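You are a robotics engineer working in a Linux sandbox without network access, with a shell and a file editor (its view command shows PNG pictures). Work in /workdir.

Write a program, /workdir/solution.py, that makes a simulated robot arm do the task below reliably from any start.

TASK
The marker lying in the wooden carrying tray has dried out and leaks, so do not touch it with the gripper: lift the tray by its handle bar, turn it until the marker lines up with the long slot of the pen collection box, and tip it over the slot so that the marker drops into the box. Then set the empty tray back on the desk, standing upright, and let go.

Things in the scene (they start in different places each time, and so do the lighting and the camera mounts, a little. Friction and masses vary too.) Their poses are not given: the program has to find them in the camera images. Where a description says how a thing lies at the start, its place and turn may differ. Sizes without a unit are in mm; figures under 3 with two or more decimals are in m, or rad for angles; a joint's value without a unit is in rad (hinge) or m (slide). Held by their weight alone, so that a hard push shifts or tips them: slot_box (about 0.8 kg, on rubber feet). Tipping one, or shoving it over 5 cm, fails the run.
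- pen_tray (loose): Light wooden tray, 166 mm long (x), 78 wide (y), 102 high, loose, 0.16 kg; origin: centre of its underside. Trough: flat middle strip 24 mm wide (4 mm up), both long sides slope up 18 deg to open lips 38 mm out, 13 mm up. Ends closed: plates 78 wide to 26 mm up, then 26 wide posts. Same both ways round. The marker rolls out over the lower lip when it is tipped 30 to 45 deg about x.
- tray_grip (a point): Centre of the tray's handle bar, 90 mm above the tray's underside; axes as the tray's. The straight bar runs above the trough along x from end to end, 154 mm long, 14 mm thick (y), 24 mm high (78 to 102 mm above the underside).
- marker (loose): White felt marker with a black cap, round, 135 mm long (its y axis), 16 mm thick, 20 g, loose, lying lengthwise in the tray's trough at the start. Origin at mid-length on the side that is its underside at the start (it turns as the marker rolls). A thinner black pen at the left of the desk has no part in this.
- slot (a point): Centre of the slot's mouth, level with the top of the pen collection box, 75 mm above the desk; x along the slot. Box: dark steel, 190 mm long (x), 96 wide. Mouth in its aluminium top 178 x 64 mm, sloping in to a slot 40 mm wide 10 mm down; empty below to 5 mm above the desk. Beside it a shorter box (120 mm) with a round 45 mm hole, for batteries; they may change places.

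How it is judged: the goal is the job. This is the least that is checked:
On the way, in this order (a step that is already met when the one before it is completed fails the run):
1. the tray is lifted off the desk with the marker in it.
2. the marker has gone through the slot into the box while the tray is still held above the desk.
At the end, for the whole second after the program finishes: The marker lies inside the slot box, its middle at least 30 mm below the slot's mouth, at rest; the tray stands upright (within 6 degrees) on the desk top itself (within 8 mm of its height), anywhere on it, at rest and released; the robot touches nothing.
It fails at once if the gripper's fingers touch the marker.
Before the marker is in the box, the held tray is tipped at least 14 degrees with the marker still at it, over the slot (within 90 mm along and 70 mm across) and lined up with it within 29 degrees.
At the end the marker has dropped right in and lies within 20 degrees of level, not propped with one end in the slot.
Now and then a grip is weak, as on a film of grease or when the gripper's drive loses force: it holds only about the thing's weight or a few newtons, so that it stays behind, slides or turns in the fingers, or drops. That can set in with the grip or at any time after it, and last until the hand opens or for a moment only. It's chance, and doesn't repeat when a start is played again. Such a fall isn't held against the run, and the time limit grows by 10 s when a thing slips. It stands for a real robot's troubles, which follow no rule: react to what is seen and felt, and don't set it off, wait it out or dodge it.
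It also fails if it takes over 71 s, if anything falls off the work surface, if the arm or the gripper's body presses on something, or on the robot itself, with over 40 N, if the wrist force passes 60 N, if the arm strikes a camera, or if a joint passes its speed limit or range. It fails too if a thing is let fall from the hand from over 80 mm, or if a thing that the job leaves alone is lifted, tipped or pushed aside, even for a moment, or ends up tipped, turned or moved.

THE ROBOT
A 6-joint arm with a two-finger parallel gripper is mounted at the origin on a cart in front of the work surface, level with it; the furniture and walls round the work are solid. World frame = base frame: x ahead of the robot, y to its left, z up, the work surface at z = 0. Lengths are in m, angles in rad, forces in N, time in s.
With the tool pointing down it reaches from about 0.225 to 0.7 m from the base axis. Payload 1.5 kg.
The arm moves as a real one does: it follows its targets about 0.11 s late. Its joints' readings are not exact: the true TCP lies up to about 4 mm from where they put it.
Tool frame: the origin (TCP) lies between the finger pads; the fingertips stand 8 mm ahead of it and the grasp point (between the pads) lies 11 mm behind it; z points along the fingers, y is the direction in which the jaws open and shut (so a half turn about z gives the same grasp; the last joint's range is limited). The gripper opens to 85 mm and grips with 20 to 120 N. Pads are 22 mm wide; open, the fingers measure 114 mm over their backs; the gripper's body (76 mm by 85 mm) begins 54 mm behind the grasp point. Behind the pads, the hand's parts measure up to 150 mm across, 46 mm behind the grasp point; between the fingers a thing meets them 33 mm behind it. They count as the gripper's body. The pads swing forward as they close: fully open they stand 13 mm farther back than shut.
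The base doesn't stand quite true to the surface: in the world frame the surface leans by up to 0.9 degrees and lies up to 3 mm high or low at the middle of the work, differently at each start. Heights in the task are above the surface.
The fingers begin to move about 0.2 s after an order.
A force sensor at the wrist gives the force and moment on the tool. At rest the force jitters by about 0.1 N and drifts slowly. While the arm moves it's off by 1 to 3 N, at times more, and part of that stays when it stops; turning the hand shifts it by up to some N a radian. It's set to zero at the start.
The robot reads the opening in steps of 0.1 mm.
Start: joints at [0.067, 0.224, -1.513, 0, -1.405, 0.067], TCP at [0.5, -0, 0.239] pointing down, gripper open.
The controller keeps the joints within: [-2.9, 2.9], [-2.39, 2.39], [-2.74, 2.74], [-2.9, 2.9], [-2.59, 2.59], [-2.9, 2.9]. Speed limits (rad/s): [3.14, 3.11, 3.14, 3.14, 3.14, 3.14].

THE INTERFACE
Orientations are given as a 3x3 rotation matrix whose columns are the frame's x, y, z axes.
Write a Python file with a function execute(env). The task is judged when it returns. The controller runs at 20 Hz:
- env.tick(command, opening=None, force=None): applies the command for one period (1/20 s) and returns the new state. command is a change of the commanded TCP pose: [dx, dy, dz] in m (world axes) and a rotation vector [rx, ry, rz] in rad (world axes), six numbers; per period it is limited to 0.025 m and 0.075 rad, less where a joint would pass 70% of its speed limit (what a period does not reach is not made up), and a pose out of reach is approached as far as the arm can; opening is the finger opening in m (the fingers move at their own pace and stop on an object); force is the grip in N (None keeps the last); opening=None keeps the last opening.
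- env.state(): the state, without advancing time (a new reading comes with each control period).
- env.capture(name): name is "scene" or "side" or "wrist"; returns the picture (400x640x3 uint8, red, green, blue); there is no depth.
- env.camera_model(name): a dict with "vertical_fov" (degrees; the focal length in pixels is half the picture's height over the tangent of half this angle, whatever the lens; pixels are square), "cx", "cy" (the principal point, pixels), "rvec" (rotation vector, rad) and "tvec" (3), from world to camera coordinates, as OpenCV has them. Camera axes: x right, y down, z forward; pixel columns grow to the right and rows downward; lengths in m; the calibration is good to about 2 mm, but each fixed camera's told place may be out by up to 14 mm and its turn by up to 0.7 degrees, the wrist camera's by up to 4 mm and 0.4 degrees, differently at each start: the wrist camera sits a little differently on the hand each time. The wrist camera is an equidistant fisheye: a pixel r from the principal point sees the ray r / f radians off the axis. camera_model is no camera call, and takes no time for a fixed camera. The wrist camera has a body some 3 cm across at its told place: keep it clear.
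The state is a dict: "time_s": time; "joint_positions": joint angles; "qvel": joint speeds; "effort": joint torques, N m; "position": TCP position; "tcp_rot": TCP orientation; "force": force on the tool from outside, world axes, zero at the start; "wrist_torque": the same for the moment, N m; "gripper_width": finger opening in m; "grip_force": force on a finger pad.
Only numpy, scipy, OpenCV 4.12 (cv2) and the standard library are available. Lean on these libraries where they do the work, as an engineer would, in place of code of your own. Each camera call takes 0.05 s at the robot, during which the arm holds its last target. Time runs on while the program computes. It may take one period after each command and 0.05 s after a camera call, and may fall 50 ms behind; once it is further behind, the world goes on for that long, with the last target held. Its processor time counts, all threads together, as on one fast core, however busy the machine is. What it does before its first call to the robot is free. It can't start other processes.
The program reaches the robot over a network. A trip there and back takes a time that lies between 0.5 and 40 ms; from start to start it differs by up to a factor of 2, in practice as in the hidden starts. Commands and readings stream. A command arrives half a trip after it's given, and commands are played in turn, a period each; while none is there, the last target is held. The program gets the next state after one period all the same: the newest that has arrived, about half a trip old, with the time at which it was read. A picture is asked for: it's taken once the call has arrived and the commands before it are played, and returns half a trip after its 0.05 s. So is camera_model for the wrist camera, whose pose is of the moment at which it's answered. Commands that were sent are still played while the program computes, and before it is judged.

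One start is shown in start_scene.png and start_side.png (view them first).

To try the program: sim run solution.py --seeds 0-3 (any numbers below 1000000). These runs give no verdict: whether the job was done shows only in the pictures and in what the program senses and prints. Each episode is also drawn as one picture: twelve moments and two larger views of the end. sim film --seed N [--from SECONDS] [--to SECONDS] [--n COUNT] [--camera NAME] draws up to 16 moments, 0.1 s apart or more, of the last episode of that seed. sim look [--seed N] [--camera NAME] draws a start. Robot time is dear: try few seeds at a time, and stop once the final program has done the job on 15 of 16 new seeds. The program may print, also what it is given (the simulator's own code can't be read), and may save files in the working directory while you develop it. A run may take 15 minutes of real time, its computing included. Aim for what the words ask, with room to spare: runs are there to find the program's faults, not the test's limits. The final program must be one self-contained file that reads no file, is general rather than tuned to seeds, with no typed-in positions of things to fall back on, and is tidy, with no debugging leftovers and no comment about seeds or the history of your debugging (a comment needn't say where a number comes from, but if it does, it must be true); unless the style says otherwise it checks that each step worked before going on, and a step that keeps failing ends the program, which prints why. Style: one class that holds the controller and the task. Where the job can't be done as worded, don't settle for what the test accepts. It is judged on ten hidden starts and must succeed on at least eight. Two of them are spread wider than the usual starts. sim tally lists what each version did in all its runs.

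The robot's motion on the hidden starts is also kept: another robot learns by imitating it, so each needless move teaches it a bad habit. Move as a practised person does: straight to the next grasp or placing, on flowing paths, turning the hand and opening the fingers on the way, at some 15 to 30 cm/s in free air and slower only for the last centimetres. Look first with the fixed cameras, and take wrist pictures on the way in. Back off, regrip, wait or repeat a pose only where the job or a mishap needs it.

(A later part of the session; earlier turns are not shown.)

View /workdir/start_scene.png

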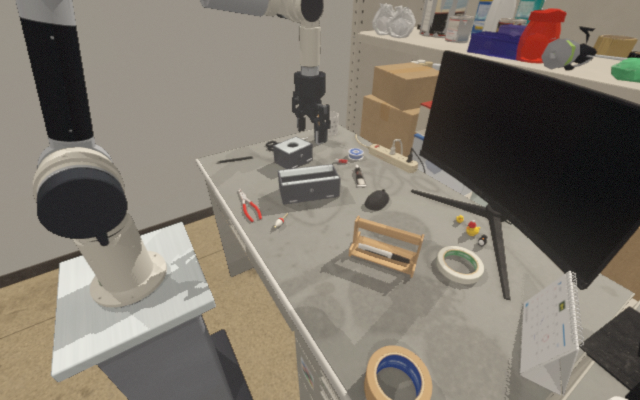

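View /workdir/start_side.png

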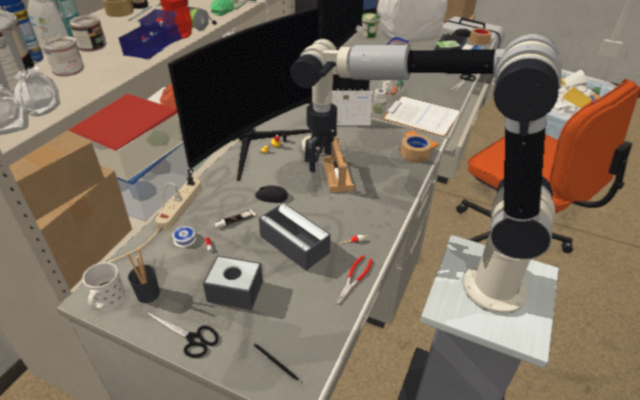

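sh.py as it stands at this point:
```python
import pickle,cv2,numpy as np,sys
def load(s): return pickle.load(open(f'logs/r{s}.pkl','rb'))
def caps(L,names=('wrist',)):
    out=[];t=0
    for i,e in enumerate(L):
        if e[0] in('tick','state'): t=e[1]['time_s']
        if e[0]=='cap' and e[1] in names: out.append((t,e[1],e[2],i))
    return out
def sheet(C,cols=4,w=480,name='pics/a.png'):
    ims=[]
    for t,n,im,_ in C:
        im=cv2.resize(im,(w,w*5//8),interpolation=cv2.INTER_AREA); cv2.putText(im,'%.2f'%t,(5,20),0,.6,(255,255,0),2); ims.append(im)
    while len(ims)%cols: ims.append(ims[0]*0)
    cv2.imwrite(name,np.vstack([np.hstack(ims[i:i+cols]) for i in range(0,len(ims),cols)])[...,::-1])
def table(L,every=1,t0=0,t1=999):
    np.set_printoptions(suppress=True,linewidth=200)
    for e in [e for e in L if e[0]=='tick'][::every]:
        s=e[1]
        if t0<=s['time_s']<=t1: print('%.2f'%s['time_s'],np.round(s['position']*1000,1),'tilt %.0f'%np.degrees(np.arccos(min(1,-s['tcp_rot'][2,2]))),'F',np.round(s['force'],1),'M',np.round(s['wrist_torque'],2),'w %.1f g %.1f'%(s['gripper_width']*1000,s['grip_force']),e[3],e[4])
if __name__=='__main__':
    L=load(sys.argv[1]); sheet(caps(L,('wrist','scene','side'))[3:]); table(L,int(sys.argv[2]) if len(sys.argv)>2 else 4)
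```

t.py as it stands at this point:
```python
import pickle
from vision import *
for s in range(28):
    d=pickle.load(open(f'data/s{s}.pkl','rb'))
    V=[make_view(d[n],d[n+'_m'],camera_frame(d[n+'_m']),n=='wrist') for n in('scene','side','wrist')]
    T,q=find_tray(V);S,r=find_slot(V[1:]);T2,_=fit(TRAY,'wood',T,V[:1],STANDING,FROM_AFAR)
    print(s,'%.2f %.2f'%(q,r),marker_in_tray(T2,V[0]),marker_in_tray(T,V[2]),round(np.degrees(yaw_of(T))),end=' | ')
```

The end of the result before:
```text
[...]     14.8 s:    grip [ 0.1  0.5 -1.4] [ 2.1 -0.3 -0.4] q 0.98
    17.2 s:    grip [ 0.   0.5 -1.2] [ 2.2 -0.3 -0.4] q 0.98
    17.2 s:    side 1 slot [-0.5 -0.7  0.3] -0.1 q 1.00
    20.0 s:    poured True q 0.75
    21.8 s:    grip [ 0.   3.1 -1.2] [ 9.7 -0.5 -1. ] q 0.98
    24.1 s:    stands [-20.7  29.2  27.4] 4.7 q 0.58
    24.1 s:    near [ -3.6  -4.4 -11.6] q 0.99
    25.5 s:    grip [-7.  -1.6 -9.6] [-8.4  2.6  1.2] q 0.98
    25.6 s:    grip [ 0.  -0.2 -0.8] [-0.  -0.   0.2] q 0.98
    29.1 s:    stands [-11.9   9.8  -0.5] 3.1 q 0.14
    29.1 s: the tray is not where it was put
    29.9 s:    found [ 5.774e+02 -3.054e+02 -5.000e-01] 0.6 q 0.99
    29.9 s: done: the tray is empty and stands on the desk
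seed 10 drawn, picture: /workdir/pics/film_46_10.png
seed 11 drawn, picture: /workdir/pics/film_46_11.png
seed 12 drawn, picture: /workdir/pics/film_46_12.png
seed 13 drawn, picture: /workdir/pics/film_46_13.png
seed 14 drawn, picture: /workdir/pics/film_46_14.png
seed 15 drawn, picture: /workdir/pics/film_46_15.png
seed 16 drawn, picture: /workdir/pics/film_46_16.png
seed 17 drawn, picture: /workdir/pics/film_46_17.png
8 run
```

```bash
cd /workdir; python3 -c "
from sh import *
L=load(16);table(L,3,5.0,9.9);C=caps(L,('wrist','scene'))[5:]
L=load(17);table(L,5,6.2,15);C+=caps(L,('wrist','scene'))[5:]
sheet(C)
"
```

View /workdir/pics/a.png

```text
5.12 [527.8  75.4 185. ] tilt 16 F [ 0.2 -0.9 -0.6] M [ 0.21  0.08 -0.01] w 13.2 g 58.4 None None
5.28 [528.4  83.3 183.2] tilt 19 F [-0.5 -0.1 -2.4] M [ 0.33  0.1  -0.  ] w 13.2 g 58.4 0.016 None
5.42 [529.2  89.6 181.6] tilt 23 F [-0.5  0.  -0.1] M [0.22 0.06 0.  ] w 16.0 g 0.1 None None
5.58 [529.   94.8 179.6] tilt 27 F [-0.4  0.7  4.6] M [ 0.09  0.02 -0.11] w 13.7 g 17.8 None None
5.81 [527.8 100.7 178.1] tilt 31 F [-0.6  3.6 12.9] M [-0.28 -0.2  -0.1 ] w 11.0 g 59.3 None None
5.96 [526.7 106.6 178. ] tilt 30 F [-0.1  0.6 -0.4] M [ 0.36 -0.02 -0.  ] w 11.0 g 56.9 None None
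6.11 [526.6 109.  176.9] tilt 30 F [-0.7  1.   5.8] M [-0.03 -0.16  0.03] w 11.0 g 57.9 None None
6.26 [525.7 113.8 175.4] tilt 33 F [-0.3  0.7  4.4] M [ 0.09 -0.19  0.04] w 11.0 g 57.7 None None
6.41 [524.5 119.5 173.3] tilt 36 F [ 0.2 -0.3  1.4] M [ 0.34 -0.21  0.08] w 11.0 g 57.3 None None
6.56 [523.4 124.6 171.3] tilt 40 F [-0.5  0.8  0.7] M [ 0.54 -0.14  0.12] w 11.0 g 57.1 None None
6.71 [523.  127.  170.2] tilt 41 F [ 0.2  0.7 -0. ] M [ 0.59 -0.13  0.13] w 11.0 g 57.2 None None
6.86 [523.1 126.9 170.6] tilt 42 F [ 0.3  0.5 -0.1] M [ 0.63 -0.11  0.11] w 10.9 g 57.4 None None
7.01 [524.5 125.5 172.3] tilt 39 F [ 0.2  1.8 -0. ] M [ 0.43 -0.08  0.  ] w 10.9 g 57.7 None None
7.16 [526.3 116.4 175.7] tilt 32 F [-0.2  0.9  1. ] M [ 0.17 -0.13 -0.03] w 10.9 g 57.7 None None
7.31 [528.7 104.3 179.4] tilt 23 F [-0.4 -0.6  1.6] M [ 0.02 -0.24 -0.04] w 10.9 g 57.8 None None
7.46 [529.8  91.1 182.5] tilt 15 F [ 0.8 -0.3  7.7] M [-0.22 -0.65  0.07] w 10.9 g 58.7 None None
7.61 [528.8  75.9 185.9] tilt 8 F [ 0.1 -0.1  1.4] M [ 0.1  -0.38  0.01] w 10.9 g 57.8 None None
7.76 [528.3  46.1 190.1] tilt 2 F [ 2.4 -0.5 -3.1] M [ 0.06 -0.05  0.01] w 10.9 g 56.9 None None
8.14 [518.3 -18.4 188.1] tilt 7 F [-0.3  0.9 -1.5] M [-0.08 -0.04 -0.01] w 10.9 g 57.0 None None
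8.29 [512.7 -28.6 183.5] tilt 6 F [-0.3 -0.1 -1.2] M [-0.09 -0.06 -0.  ] w 10.8 g 57.2 None None
8.44 [505.3 -52.3 181.3] tilt 5 F [-0.5  0.4 -1.7] M [-0.05  0.03  0.  ] w 10.6 g 57.5 None None
8.59 [496.8 -79.9 180.3] tilt 5 F [ 0.   0.6 -0.9] M [-0.08  0.02  0.  ] w 10.6 g 57.5 None None
8.74 [ 485.6 -110.9  179.5] tilt 5 F [ 1.2 -0.6 -3.1] M [-0.1   0.05 -0.  ] w 10.6 g 57.5 None None
8.89 [ 474.5 -140.7  179. ] tilt 5 F [ 0.6 -1.3 -1.4] M [-0.09  0.06 -0.  ] w 10.6 g 57.5 None None
9.04 [ 463.7 -168.7  178.4] tilt 6 F [ 1.4  1.  -1.5] M [-0.09  0.08 -0.  ] w 10.6 g 57.5 None None
9.19 [ 454.1 -194.9  175.6] tilt 6 F [-1.4 -0.  -0.6] M [-0.12  0.11 -0.02] w 10.6 g 57.5 None None
9.42 [ 445.8 -217.1  153.8] tilt 7 F [-0.6  0.4 -2.9] M [-0.15  0.16 -0.01] w 10.6 g 57.5 None None
9.57 [ 445.3 -220.2  138.3] tilt 7 F [0.1 0.6 0.1] M [-0.11  0.08 -0.  ] w 10.6 g 57.6 None None
9.72 [ 444.3 -221.   115.5] tilt 7 F [-7.4  3.8 66.9] M [1.79 0.24 0.22] w 10.6 g 70.6 None None
6.46 [538.2 113.1 187.3] tilt 18 F [ 0.7 -0.9 -1.4] M [0.3  0.01 0.02] w 13.3 g 42.1 0.016 None
6.71 [536.7 125.1 181.8] tilt 24 F [-0.6 -0.6 -0.5] M [ 0.22  0.03 -0.  ] w 16.0 g 0.3 None None
7.03 [536.8 135.4 179.1] tilt 28 F [-2.6  2.8 10.4] M [-0.03  0.35 -0.18] w 11.6 g 55.5 None None
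7.41 [538.7 141.9 177.4] tilt 27 F [-4.3  4.3 18.5] M [-0.7   0.73 -0.34] w 11.4 g 59.6 None None
7.66 [538.8 145.9 187.7] tilt 23 F [ 0.4 -0.  -1.7] M [0.42 0.1  0.  ] w 11.3 g 58.0 None None
7.91 [540.8 147.9 205.6] tilt 11 F [ 0.3  0.9 -2.6] M [0.16 0.09 0.  ] w 11.3 g 58.0 None None
8.16 [540.8 145.  206.3] tilt 6 F [ 0.6  0.3 -1.9] M [-0.04  0.09  0.01] w 11.3 g 57.9 None None
8.41 [544.8 115.2 204.1] tilt 14 F [-0.  -0.6 -4.9] M [-0.27  0.1   0.01] w 11.3 g 57.9 None None
8.66 [552.9  60.6 201.2] tilt 16 F [-1.4 -0.2 -1.5] M [-0.3  0.  -0. ] w 11.3 g 58.6 None None
8.91 [561.8   2.6 198.8] tilt 16 F [-1.4  1.2 -0.2] M [-0.27 -0.05 -0.01] w 11.3 g 58.6 None None
9.16 [570.6 -57.7 196.3] tilt 16 F [-0.1 -0.8 -1.7] M [-0.31 -0.09  0.01] w 11.3 g 58.6 None None
9.41 [ 579.4 -118.1  193.8] tilt 16 F [-0.4 -1.5 -0.8] M [-0.3  -0.11 -0.01] w 11.3 g 58.6 None None
9.66 [ 588.1 -178.7  191.3] tilt 16 F [-1.  -1.2 -1.6] M [-0.27 -0.16 -0.  ] w 11.3 g 58.6 None None
9.91 [ 596.8 -239.5  189.3] tilt 16 F [ 0.6 -0.1 -0.9] M [-0.25 -0.2  -0.02] w 11.3 g 58.6 None None
10.16 [ 605.6 -296.2  184.4] tilt 16 F [-0.5  0.4 -1.2] M [-0.29 -0.22  0.01] w 11.3 g 58.6 None None
10.47 [ 606.8 -320.3  150.3] tilt 15 F [-0.2  0.3 -2.6] M [-0.15 -0.2  -0.03] w 11.3 g 58.6 None None
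10.72 [ 611.6 -329.4  137.3] tilt 7 F [-0.3  0.2 -1.4] M [-0.12 -0.1   0.  ] w 11.3 g 58.6 None None
10.97 [ 609.6 -328.6  128.8] tilt 4 F [-0.2  0.1 -1.3] M [-0.05 -0.06 -0.02] w 11.3 g 58.6 None None
11.22 [ 608.8 -327.9  123.9] tilt 4 F [-0.3 -0.3 -1.7] M [-0.06 -0.05 -0.02] w 11.3 g 58.6 None None
11.47 [ 608.2 -327.4  118.5] tilt 4 F [-0.2 -0.3 -1.5] M [-0.05 -0.05 -0.02] w 11.3 g 58.6 0.05 None
11.72 [ 609.  -327.8  117.7] tilt 4 F [-0.4 -0.3  0.1] M [-0.04 -0.02 -0.01] w 22.1 g 0.0 0.05 None
11.97 [ 609.2 -327.9  117.8] tilt 4 F [-0.2 -0.4  0.2] M [-0.04 -0.03 -0.02] w 50.0 g 0.0 0.05 None
12.22 [ 606.2 -326.7  142.5] tilt 3 F [-0.  -0.6 -0.8] M [-0.03 -0.01 -0.  ] w 50.0 g 0.0 0.05 None
12.47 [ 601.3 -324.7  183. ] tilt 3 F [-0.4  0.2  0.9] M [-0.03 -0.01  0.  ] w 50.0 g 0.0 0.05 None
12.80 [ 599.8 -321.7  185. ] tilt 5 F [-0.3  0.2  1.1] M [-0.04 -0.02 -0.01] w 50.0 g 0.0 0.05 None
13.12 [ 598.8 -312.   166.7] tilt 11 F [-0.   0.1  3.9] M [-0.05 -0.08 -0.01] w 50.0 g 0.0 0.05 None
13.37 [ 598.8 -311.7  121.6] tilt 12 F [-0.6  0.2 -1.8] M [-0.08 -0.11 -0.01] w 50.0 g 0.0 0.05 None
13.62 [ 600. -312.   97.] tilt 11 F [-0.3 -1.  -0.2] M [-0.09 -0.12 -0.01] w 50.0 g 0.0 0.0 60.0
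13.87 [ 600.1 -312.    91. ] tilt 11 F [-0.4 -0.2 -0. ] M [-0.08 -0.11 -0.01] w 39.2 g 0.0 None None
14.18 [ 600.8 -312.3   91.8] tilt 11 F [ 1.  -0.5  5.8] M [-0.2  -0.52  0.08] w 13.5 g 57.0 None None
14.43 [ 601.4 -312.6   99. ] tilt 11 F [-0.3 -0.1 -2.8] M [-0.13 -0.21 -0.02] w 13.1 g 55.9 None None
14.68 [ 601.5 -313.   151.2] tilt 11 F [-1.4  0.2 -1.6] M [-0.1  -0.16 -0.  ] w 13.1 g 56.0 None None
15.00 [ 601.4 -312.5  208.8] tilt 12 F [-0.9 -1.3 -1.3] M [-0.11 -0.18 -0.01] w 13.1 g 56.0 None None
```

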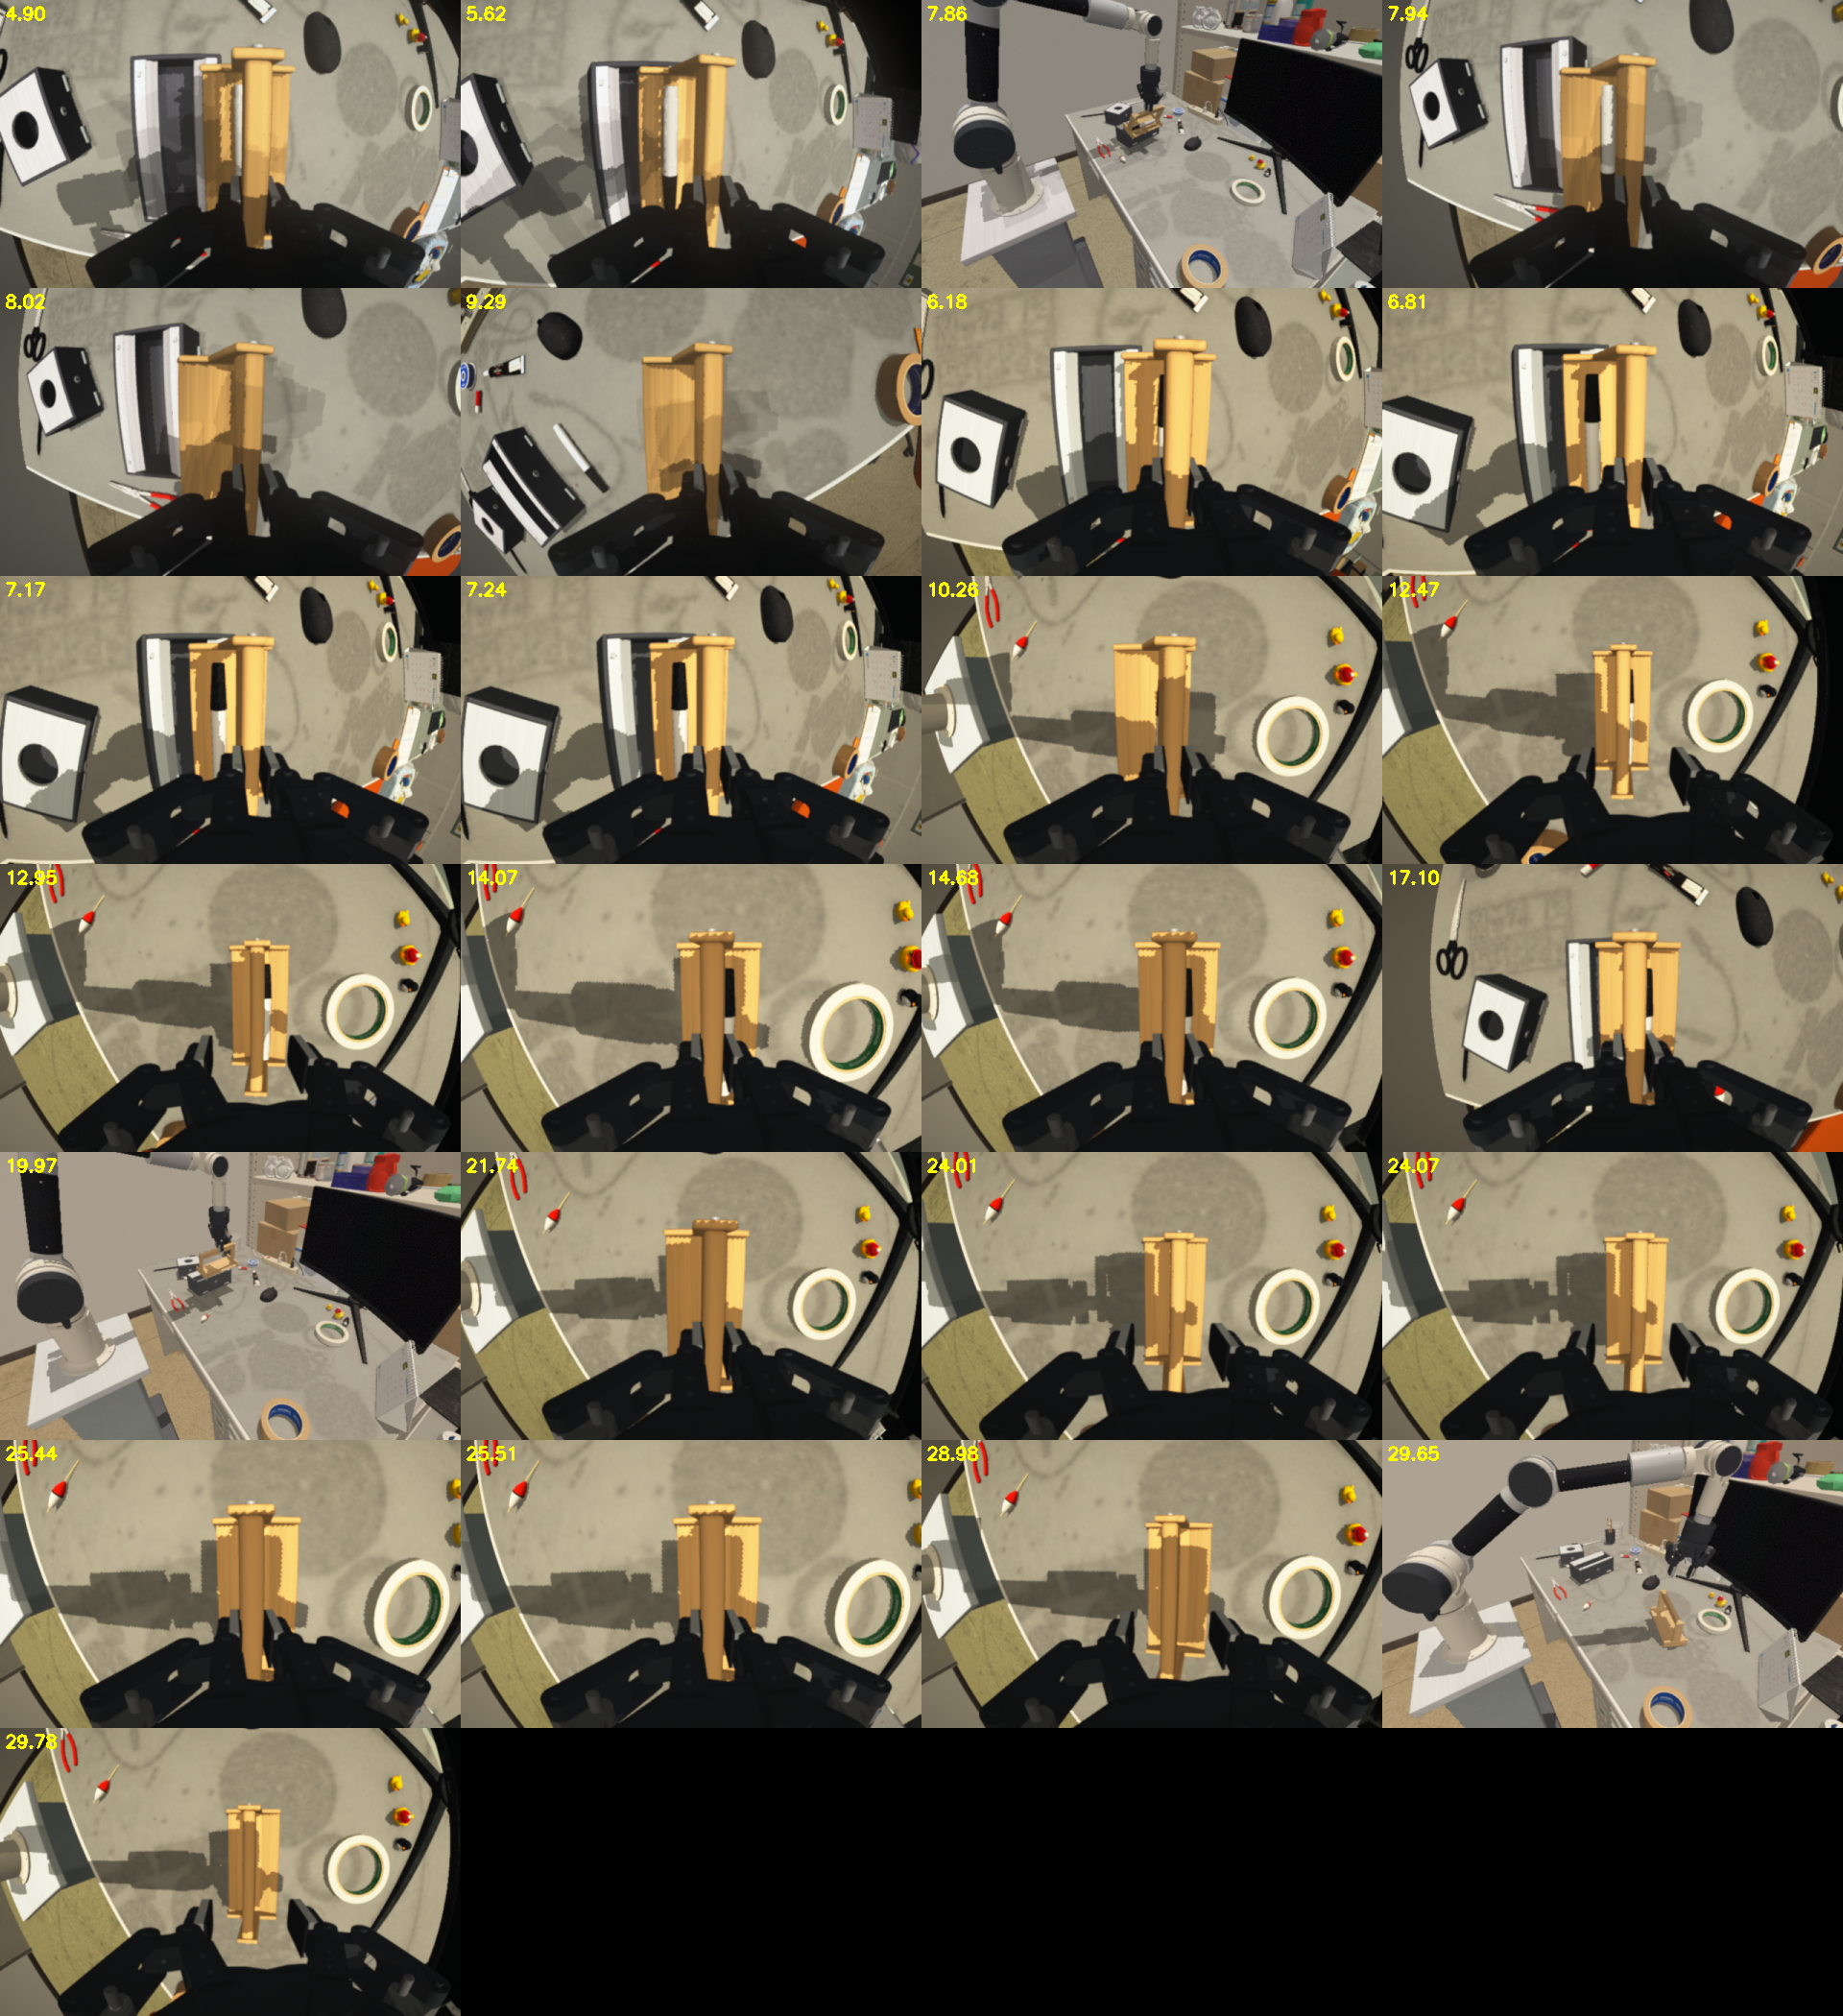

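```bash
cd /workdir; cat > t.py <<'E'
from sh import *; from cur import *; import time
np.set_printoptions(suppress=True)
B=pose((0,0,.09))
IN_HAND=(0.01,0.002,0.012,0.2,0.2,0.02)
for s in(16,17,11,15):
    L=load(s);m=[e[2] for e in L if e[0]=='model' and e[1]=='wrist'][0]
    def H(st): f=np.eye(4);f[:3,:3]=st['tcp_rot'];f[:3,3]=st['position'];return f
    mount=camera_frame(m)@H(L[0][1]);g=None
    for t,n,im,i in caps(L):
        w=L[i+1][1]['gripper_width']
        if w>.02: continue
        v=make_view(im,m,mount,True);v.slack=.0005
        if g is None: g,q=fit(TRAY,'wood',inverse(GRIP),[v],IN_HAND,FROM_AFAR[1:],pivot=B[:3,3])
        t0=time.time()
        G=[g]+[g@B@pose((0,0,-sl),roll=np.radians(r))@rot4@inverse(B) for sl in(.008,.024) for r in(0,15,-15,30,-30) for rot4 in[np.eye(4)]]
        R=[fit(TRAY,'wood',x,[v],IN_HAND,FROM_AFAR[1:],pivot=B[:3,3]) for x in G]
        h,q=max(R,key=lambda r:r[1]);c=inverse(g@B)@h@B
        print(s,'%.2f w%.1f'%(t,w*1e3),np.round(c[:3,3]*1e3,1),np.round(np.degrees(rotvec(c[:3,:3])),1),np.round([r[1] for r in R],2),'%.3f'%(time.time()-t0))
E
OMP_NUM_THREADS=1 python3 t.py
```

```text
16 2.80 w13.2 [ 0.   0.1 -0. ] [-0.  0. -0.] [1.   1.   0.25 0.24 0.37 0.22 1.   0.22 0.2  0.26 0.27] 0.038
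16 3.38 w13.2 [ 0.   0.1 -0.2] [ 0.1 -0.  -0.1] [1.   1.   0.25 0.24 0.37 0.15 1.   0.25 0.17 0.26 0.27] 0.038
16 4.90 w13.2 [ 0.2  0.  -1.1] [ 0.1 -0.  -0. ] [1.   1.   0.23 0.25 0.37 0.15 1.   0.24 0.18 0.24 0.29] 0.037
16 5.62 w11.0 [  0.7   1.2 -33.1] [21.9  1.8 -1.7] [0.4  0.4  0.98 0.42 0.96 0.15 0.38 1.   0.36 1.   0.13] 0.036
16 7.94 w10.9 [  1.1   1.2 -34.4] [20.9  2.4 -1.3] [0.11 0.57 0.98 0.43 0.98 0.29 0.69 0.98 0.44 1.   0.31] 0.037
16 8.02 w10.9 [  1.    1.4 -33.5] [20.4  2.  -1.4] [0.16 0.63 0.98 0.17 0.98 0.12 0.65 1.   0.12 1.   0.16] 0.036
16 9.29 w10.6 [  0.4   1.5 -31.3] [16.8  1.9 -0.4] [0.14 0.16 0.98 0.23 0.51 0.14 0.9  1.   0.23 1.   0.16] 0.036
17 3.45 w13.1 [-0.   0.1 -0. ] [-0. -0. -0.] [1.   1.   0.26 0.27 0.43 0.35 1.   0.22 0.27 0.43 0.27] 0.037
17 4.07 w13.1 [ 0.   0.1 -0.2] [-0.2 -0.1 -0.1] [1.   1.   0.26 0.5  0.45 0.51 0.98 0.2  0.45 0.44 0.36] 0.037
17 6.18 w13.3 [ 0.1 -0.1 -0.9] [-0.4 -0.1 -0.1] [0.98 0.98 0.23 0.27 0.47 0.47 0.98 0.27 0.23 0.44 0.13] 0.038
17 6.81 w11.6 [ -0.3   1.2 -25.1] [15.9  0.3 -0.1] [0.47 0.45 1.   0.47 0.64 0.15 0.37 1.   0.38 0.64 0.16] 0.038
17 7.17 w11.4 [ -2.    0.5 -26. ] [10.3 -0.8  0.1] [0.94 0.95 0.94 0.45 0.47 0.17 0.97 0.95 0.54 0.52 0.14] 0.038
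17 7.24 w11.4 [ -2.    0.5 -25.5] [ 9.9 -1.1  0.4] [0.95 0.95 0.95 0.48 0.45 0.15 0.97 0.97 0.53 0.52 0.14] 0.038
17 10.26 w11.3 [ -2.1   0.5 -26.1] [ 8.4 -0.4 -0.2] [0.97 0.97 0.97 0.23 0.45 0.17 0.97 0.97 0.26 0.45 0.2 ] 0.037
17 14.07 w13.5 [ -7.2  -0.7 -14.4] [-9.8  3.   1.1] [0.98 0.98 0.33 0.98 0.3  0.25 0.98 0.45 0.98 0.38 0.18] 0.037
17 14.68 w13.1 [ -7.2  -0.6 -15.2] [-7.8  2.6  0.5] [0.98 0.98 0.36 0.98 0.32 0.27 0.98 0.43 0.98 0.32 0.23] 0.037
17 17.10 w13.1 [ -7.2  -0.6 -15.5] [-7.8  2.7  0.6] [0.98 0.98 0.36 0.98 0.36 0.25 0.98 0.43 1.   0.32 0.29] 0.037
17 21.74 w12.4 [ -7.3  -0.1 -15.5] [-0.2  2.5 -0.2] [0.98 0.98 0.18 0.24 0.19 0.13 0.98 0.98 0.3  0.16 0.21] 0.038
17 25.44 w14.6 [-5.7 -0.1 -7. ] [-8.4  3.5  1.3] [0.98 0.98 0.26 0.98 0.15 0.25 0.98 0.15 0.98 0.17 0.18] 0.036
17 25.51 w14.2 [-5.7 -0.1 -7. ] [-8.4  3.5  1.3] [0.98 0.98 0.26 0.98 0.15 0.25 0.98 0.15 0.98 0.17 0.18] 0.037
11 3.40 w13.2 [ 0.  -0.1 -0. ] [0.1 0.  0. ] [1.   1.   0.24 0.21 0.39 0.23 1.   0.23 0.09 0.25 0.22] 0.038
11 4.02 w13.2 [ 0.1 -0.1 -0.2] [0.  0.1 0. ] [1.   1.   0.24 0.21 0.4  0.23 1.   0.23 0.2  0.25 0.15] 0.038
11 5.58 w0.1 [-14.4  -1.9 -20.9] [-25.9  -2.7   1.4] [0.59 0.61 0.13 0.69 0.21 0.76 0.56 0.34 0.87 0.11 0.8 ] 0.039
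11 9.04 w13.3 [-0.7  0.1  1.6] [-0.  -0.2 -0. ] [0.95 0.95 0.23 0.25 0.47 0.35 0.95 0.23 0.15 0.5  0.35] 0.038
11 9.61 w13.2 [-0.7 -0.   1.6] [ 0.1 -0.1  0.1] [0.95 0.95 0.23 0.25 0.48 0.46 0.95 0.23 0.24 0.5  0.35] 0.038
11 10.38 w13.2 [-0.3 -0.1 -0.3] [-0.2  0.   0.1] [1.   1.   0.26 0.25 0.26 0.46 1.   0.24 0.56 0.47 0.34] 0.037
11 14.66 w13.2 [-0.4 -0.1  1.1] [0.1 0.1 0. ] [1.   1.   0.24 0.25 0.24 0.17 1.   0.23 0.15 0.24 0.13] 0.037
15 2.83 w13.2 [ 0.   0.5 -0.1] [-0.2  0.  -0.1] [1.   1.   0.25 0.24 0.35 0.27 1.   0.2  0.19 0.26 0.31] 0.037
15 3.39 w13.2 [ 0.   0.5 -0.2] [-0.4  0.  -0.1] [1.   1.   0.25 0.25 0.36 0.33 1.   0.2  0.19 0.25 0.31] 0.037
15 4.41 w13.2 [ 0.4  0.4 -1.2] [-0.5  0.3 -0.2] [1.   1.   0.26 0.25 0.36 0.38 1.   0.21 0.19 0.26 0.29] 0.037
15 6.17 w13.1 [ 0.3  0.7 -3.5] [ 0.5  0.2 -0.2] [0.84 0.84 0.31 0.14 0.3  0.21 0.85 0.28 0.15 0.22 0.24] 0.037
15 7.96 w13.1 [ 0.1  0.5 -2.9] [ 0.7  0.3 -0.1] [1.   1.   0.26 0.23 0.39 0.19 1.   0.6  0.2  0.23 0.17] 0.037
```

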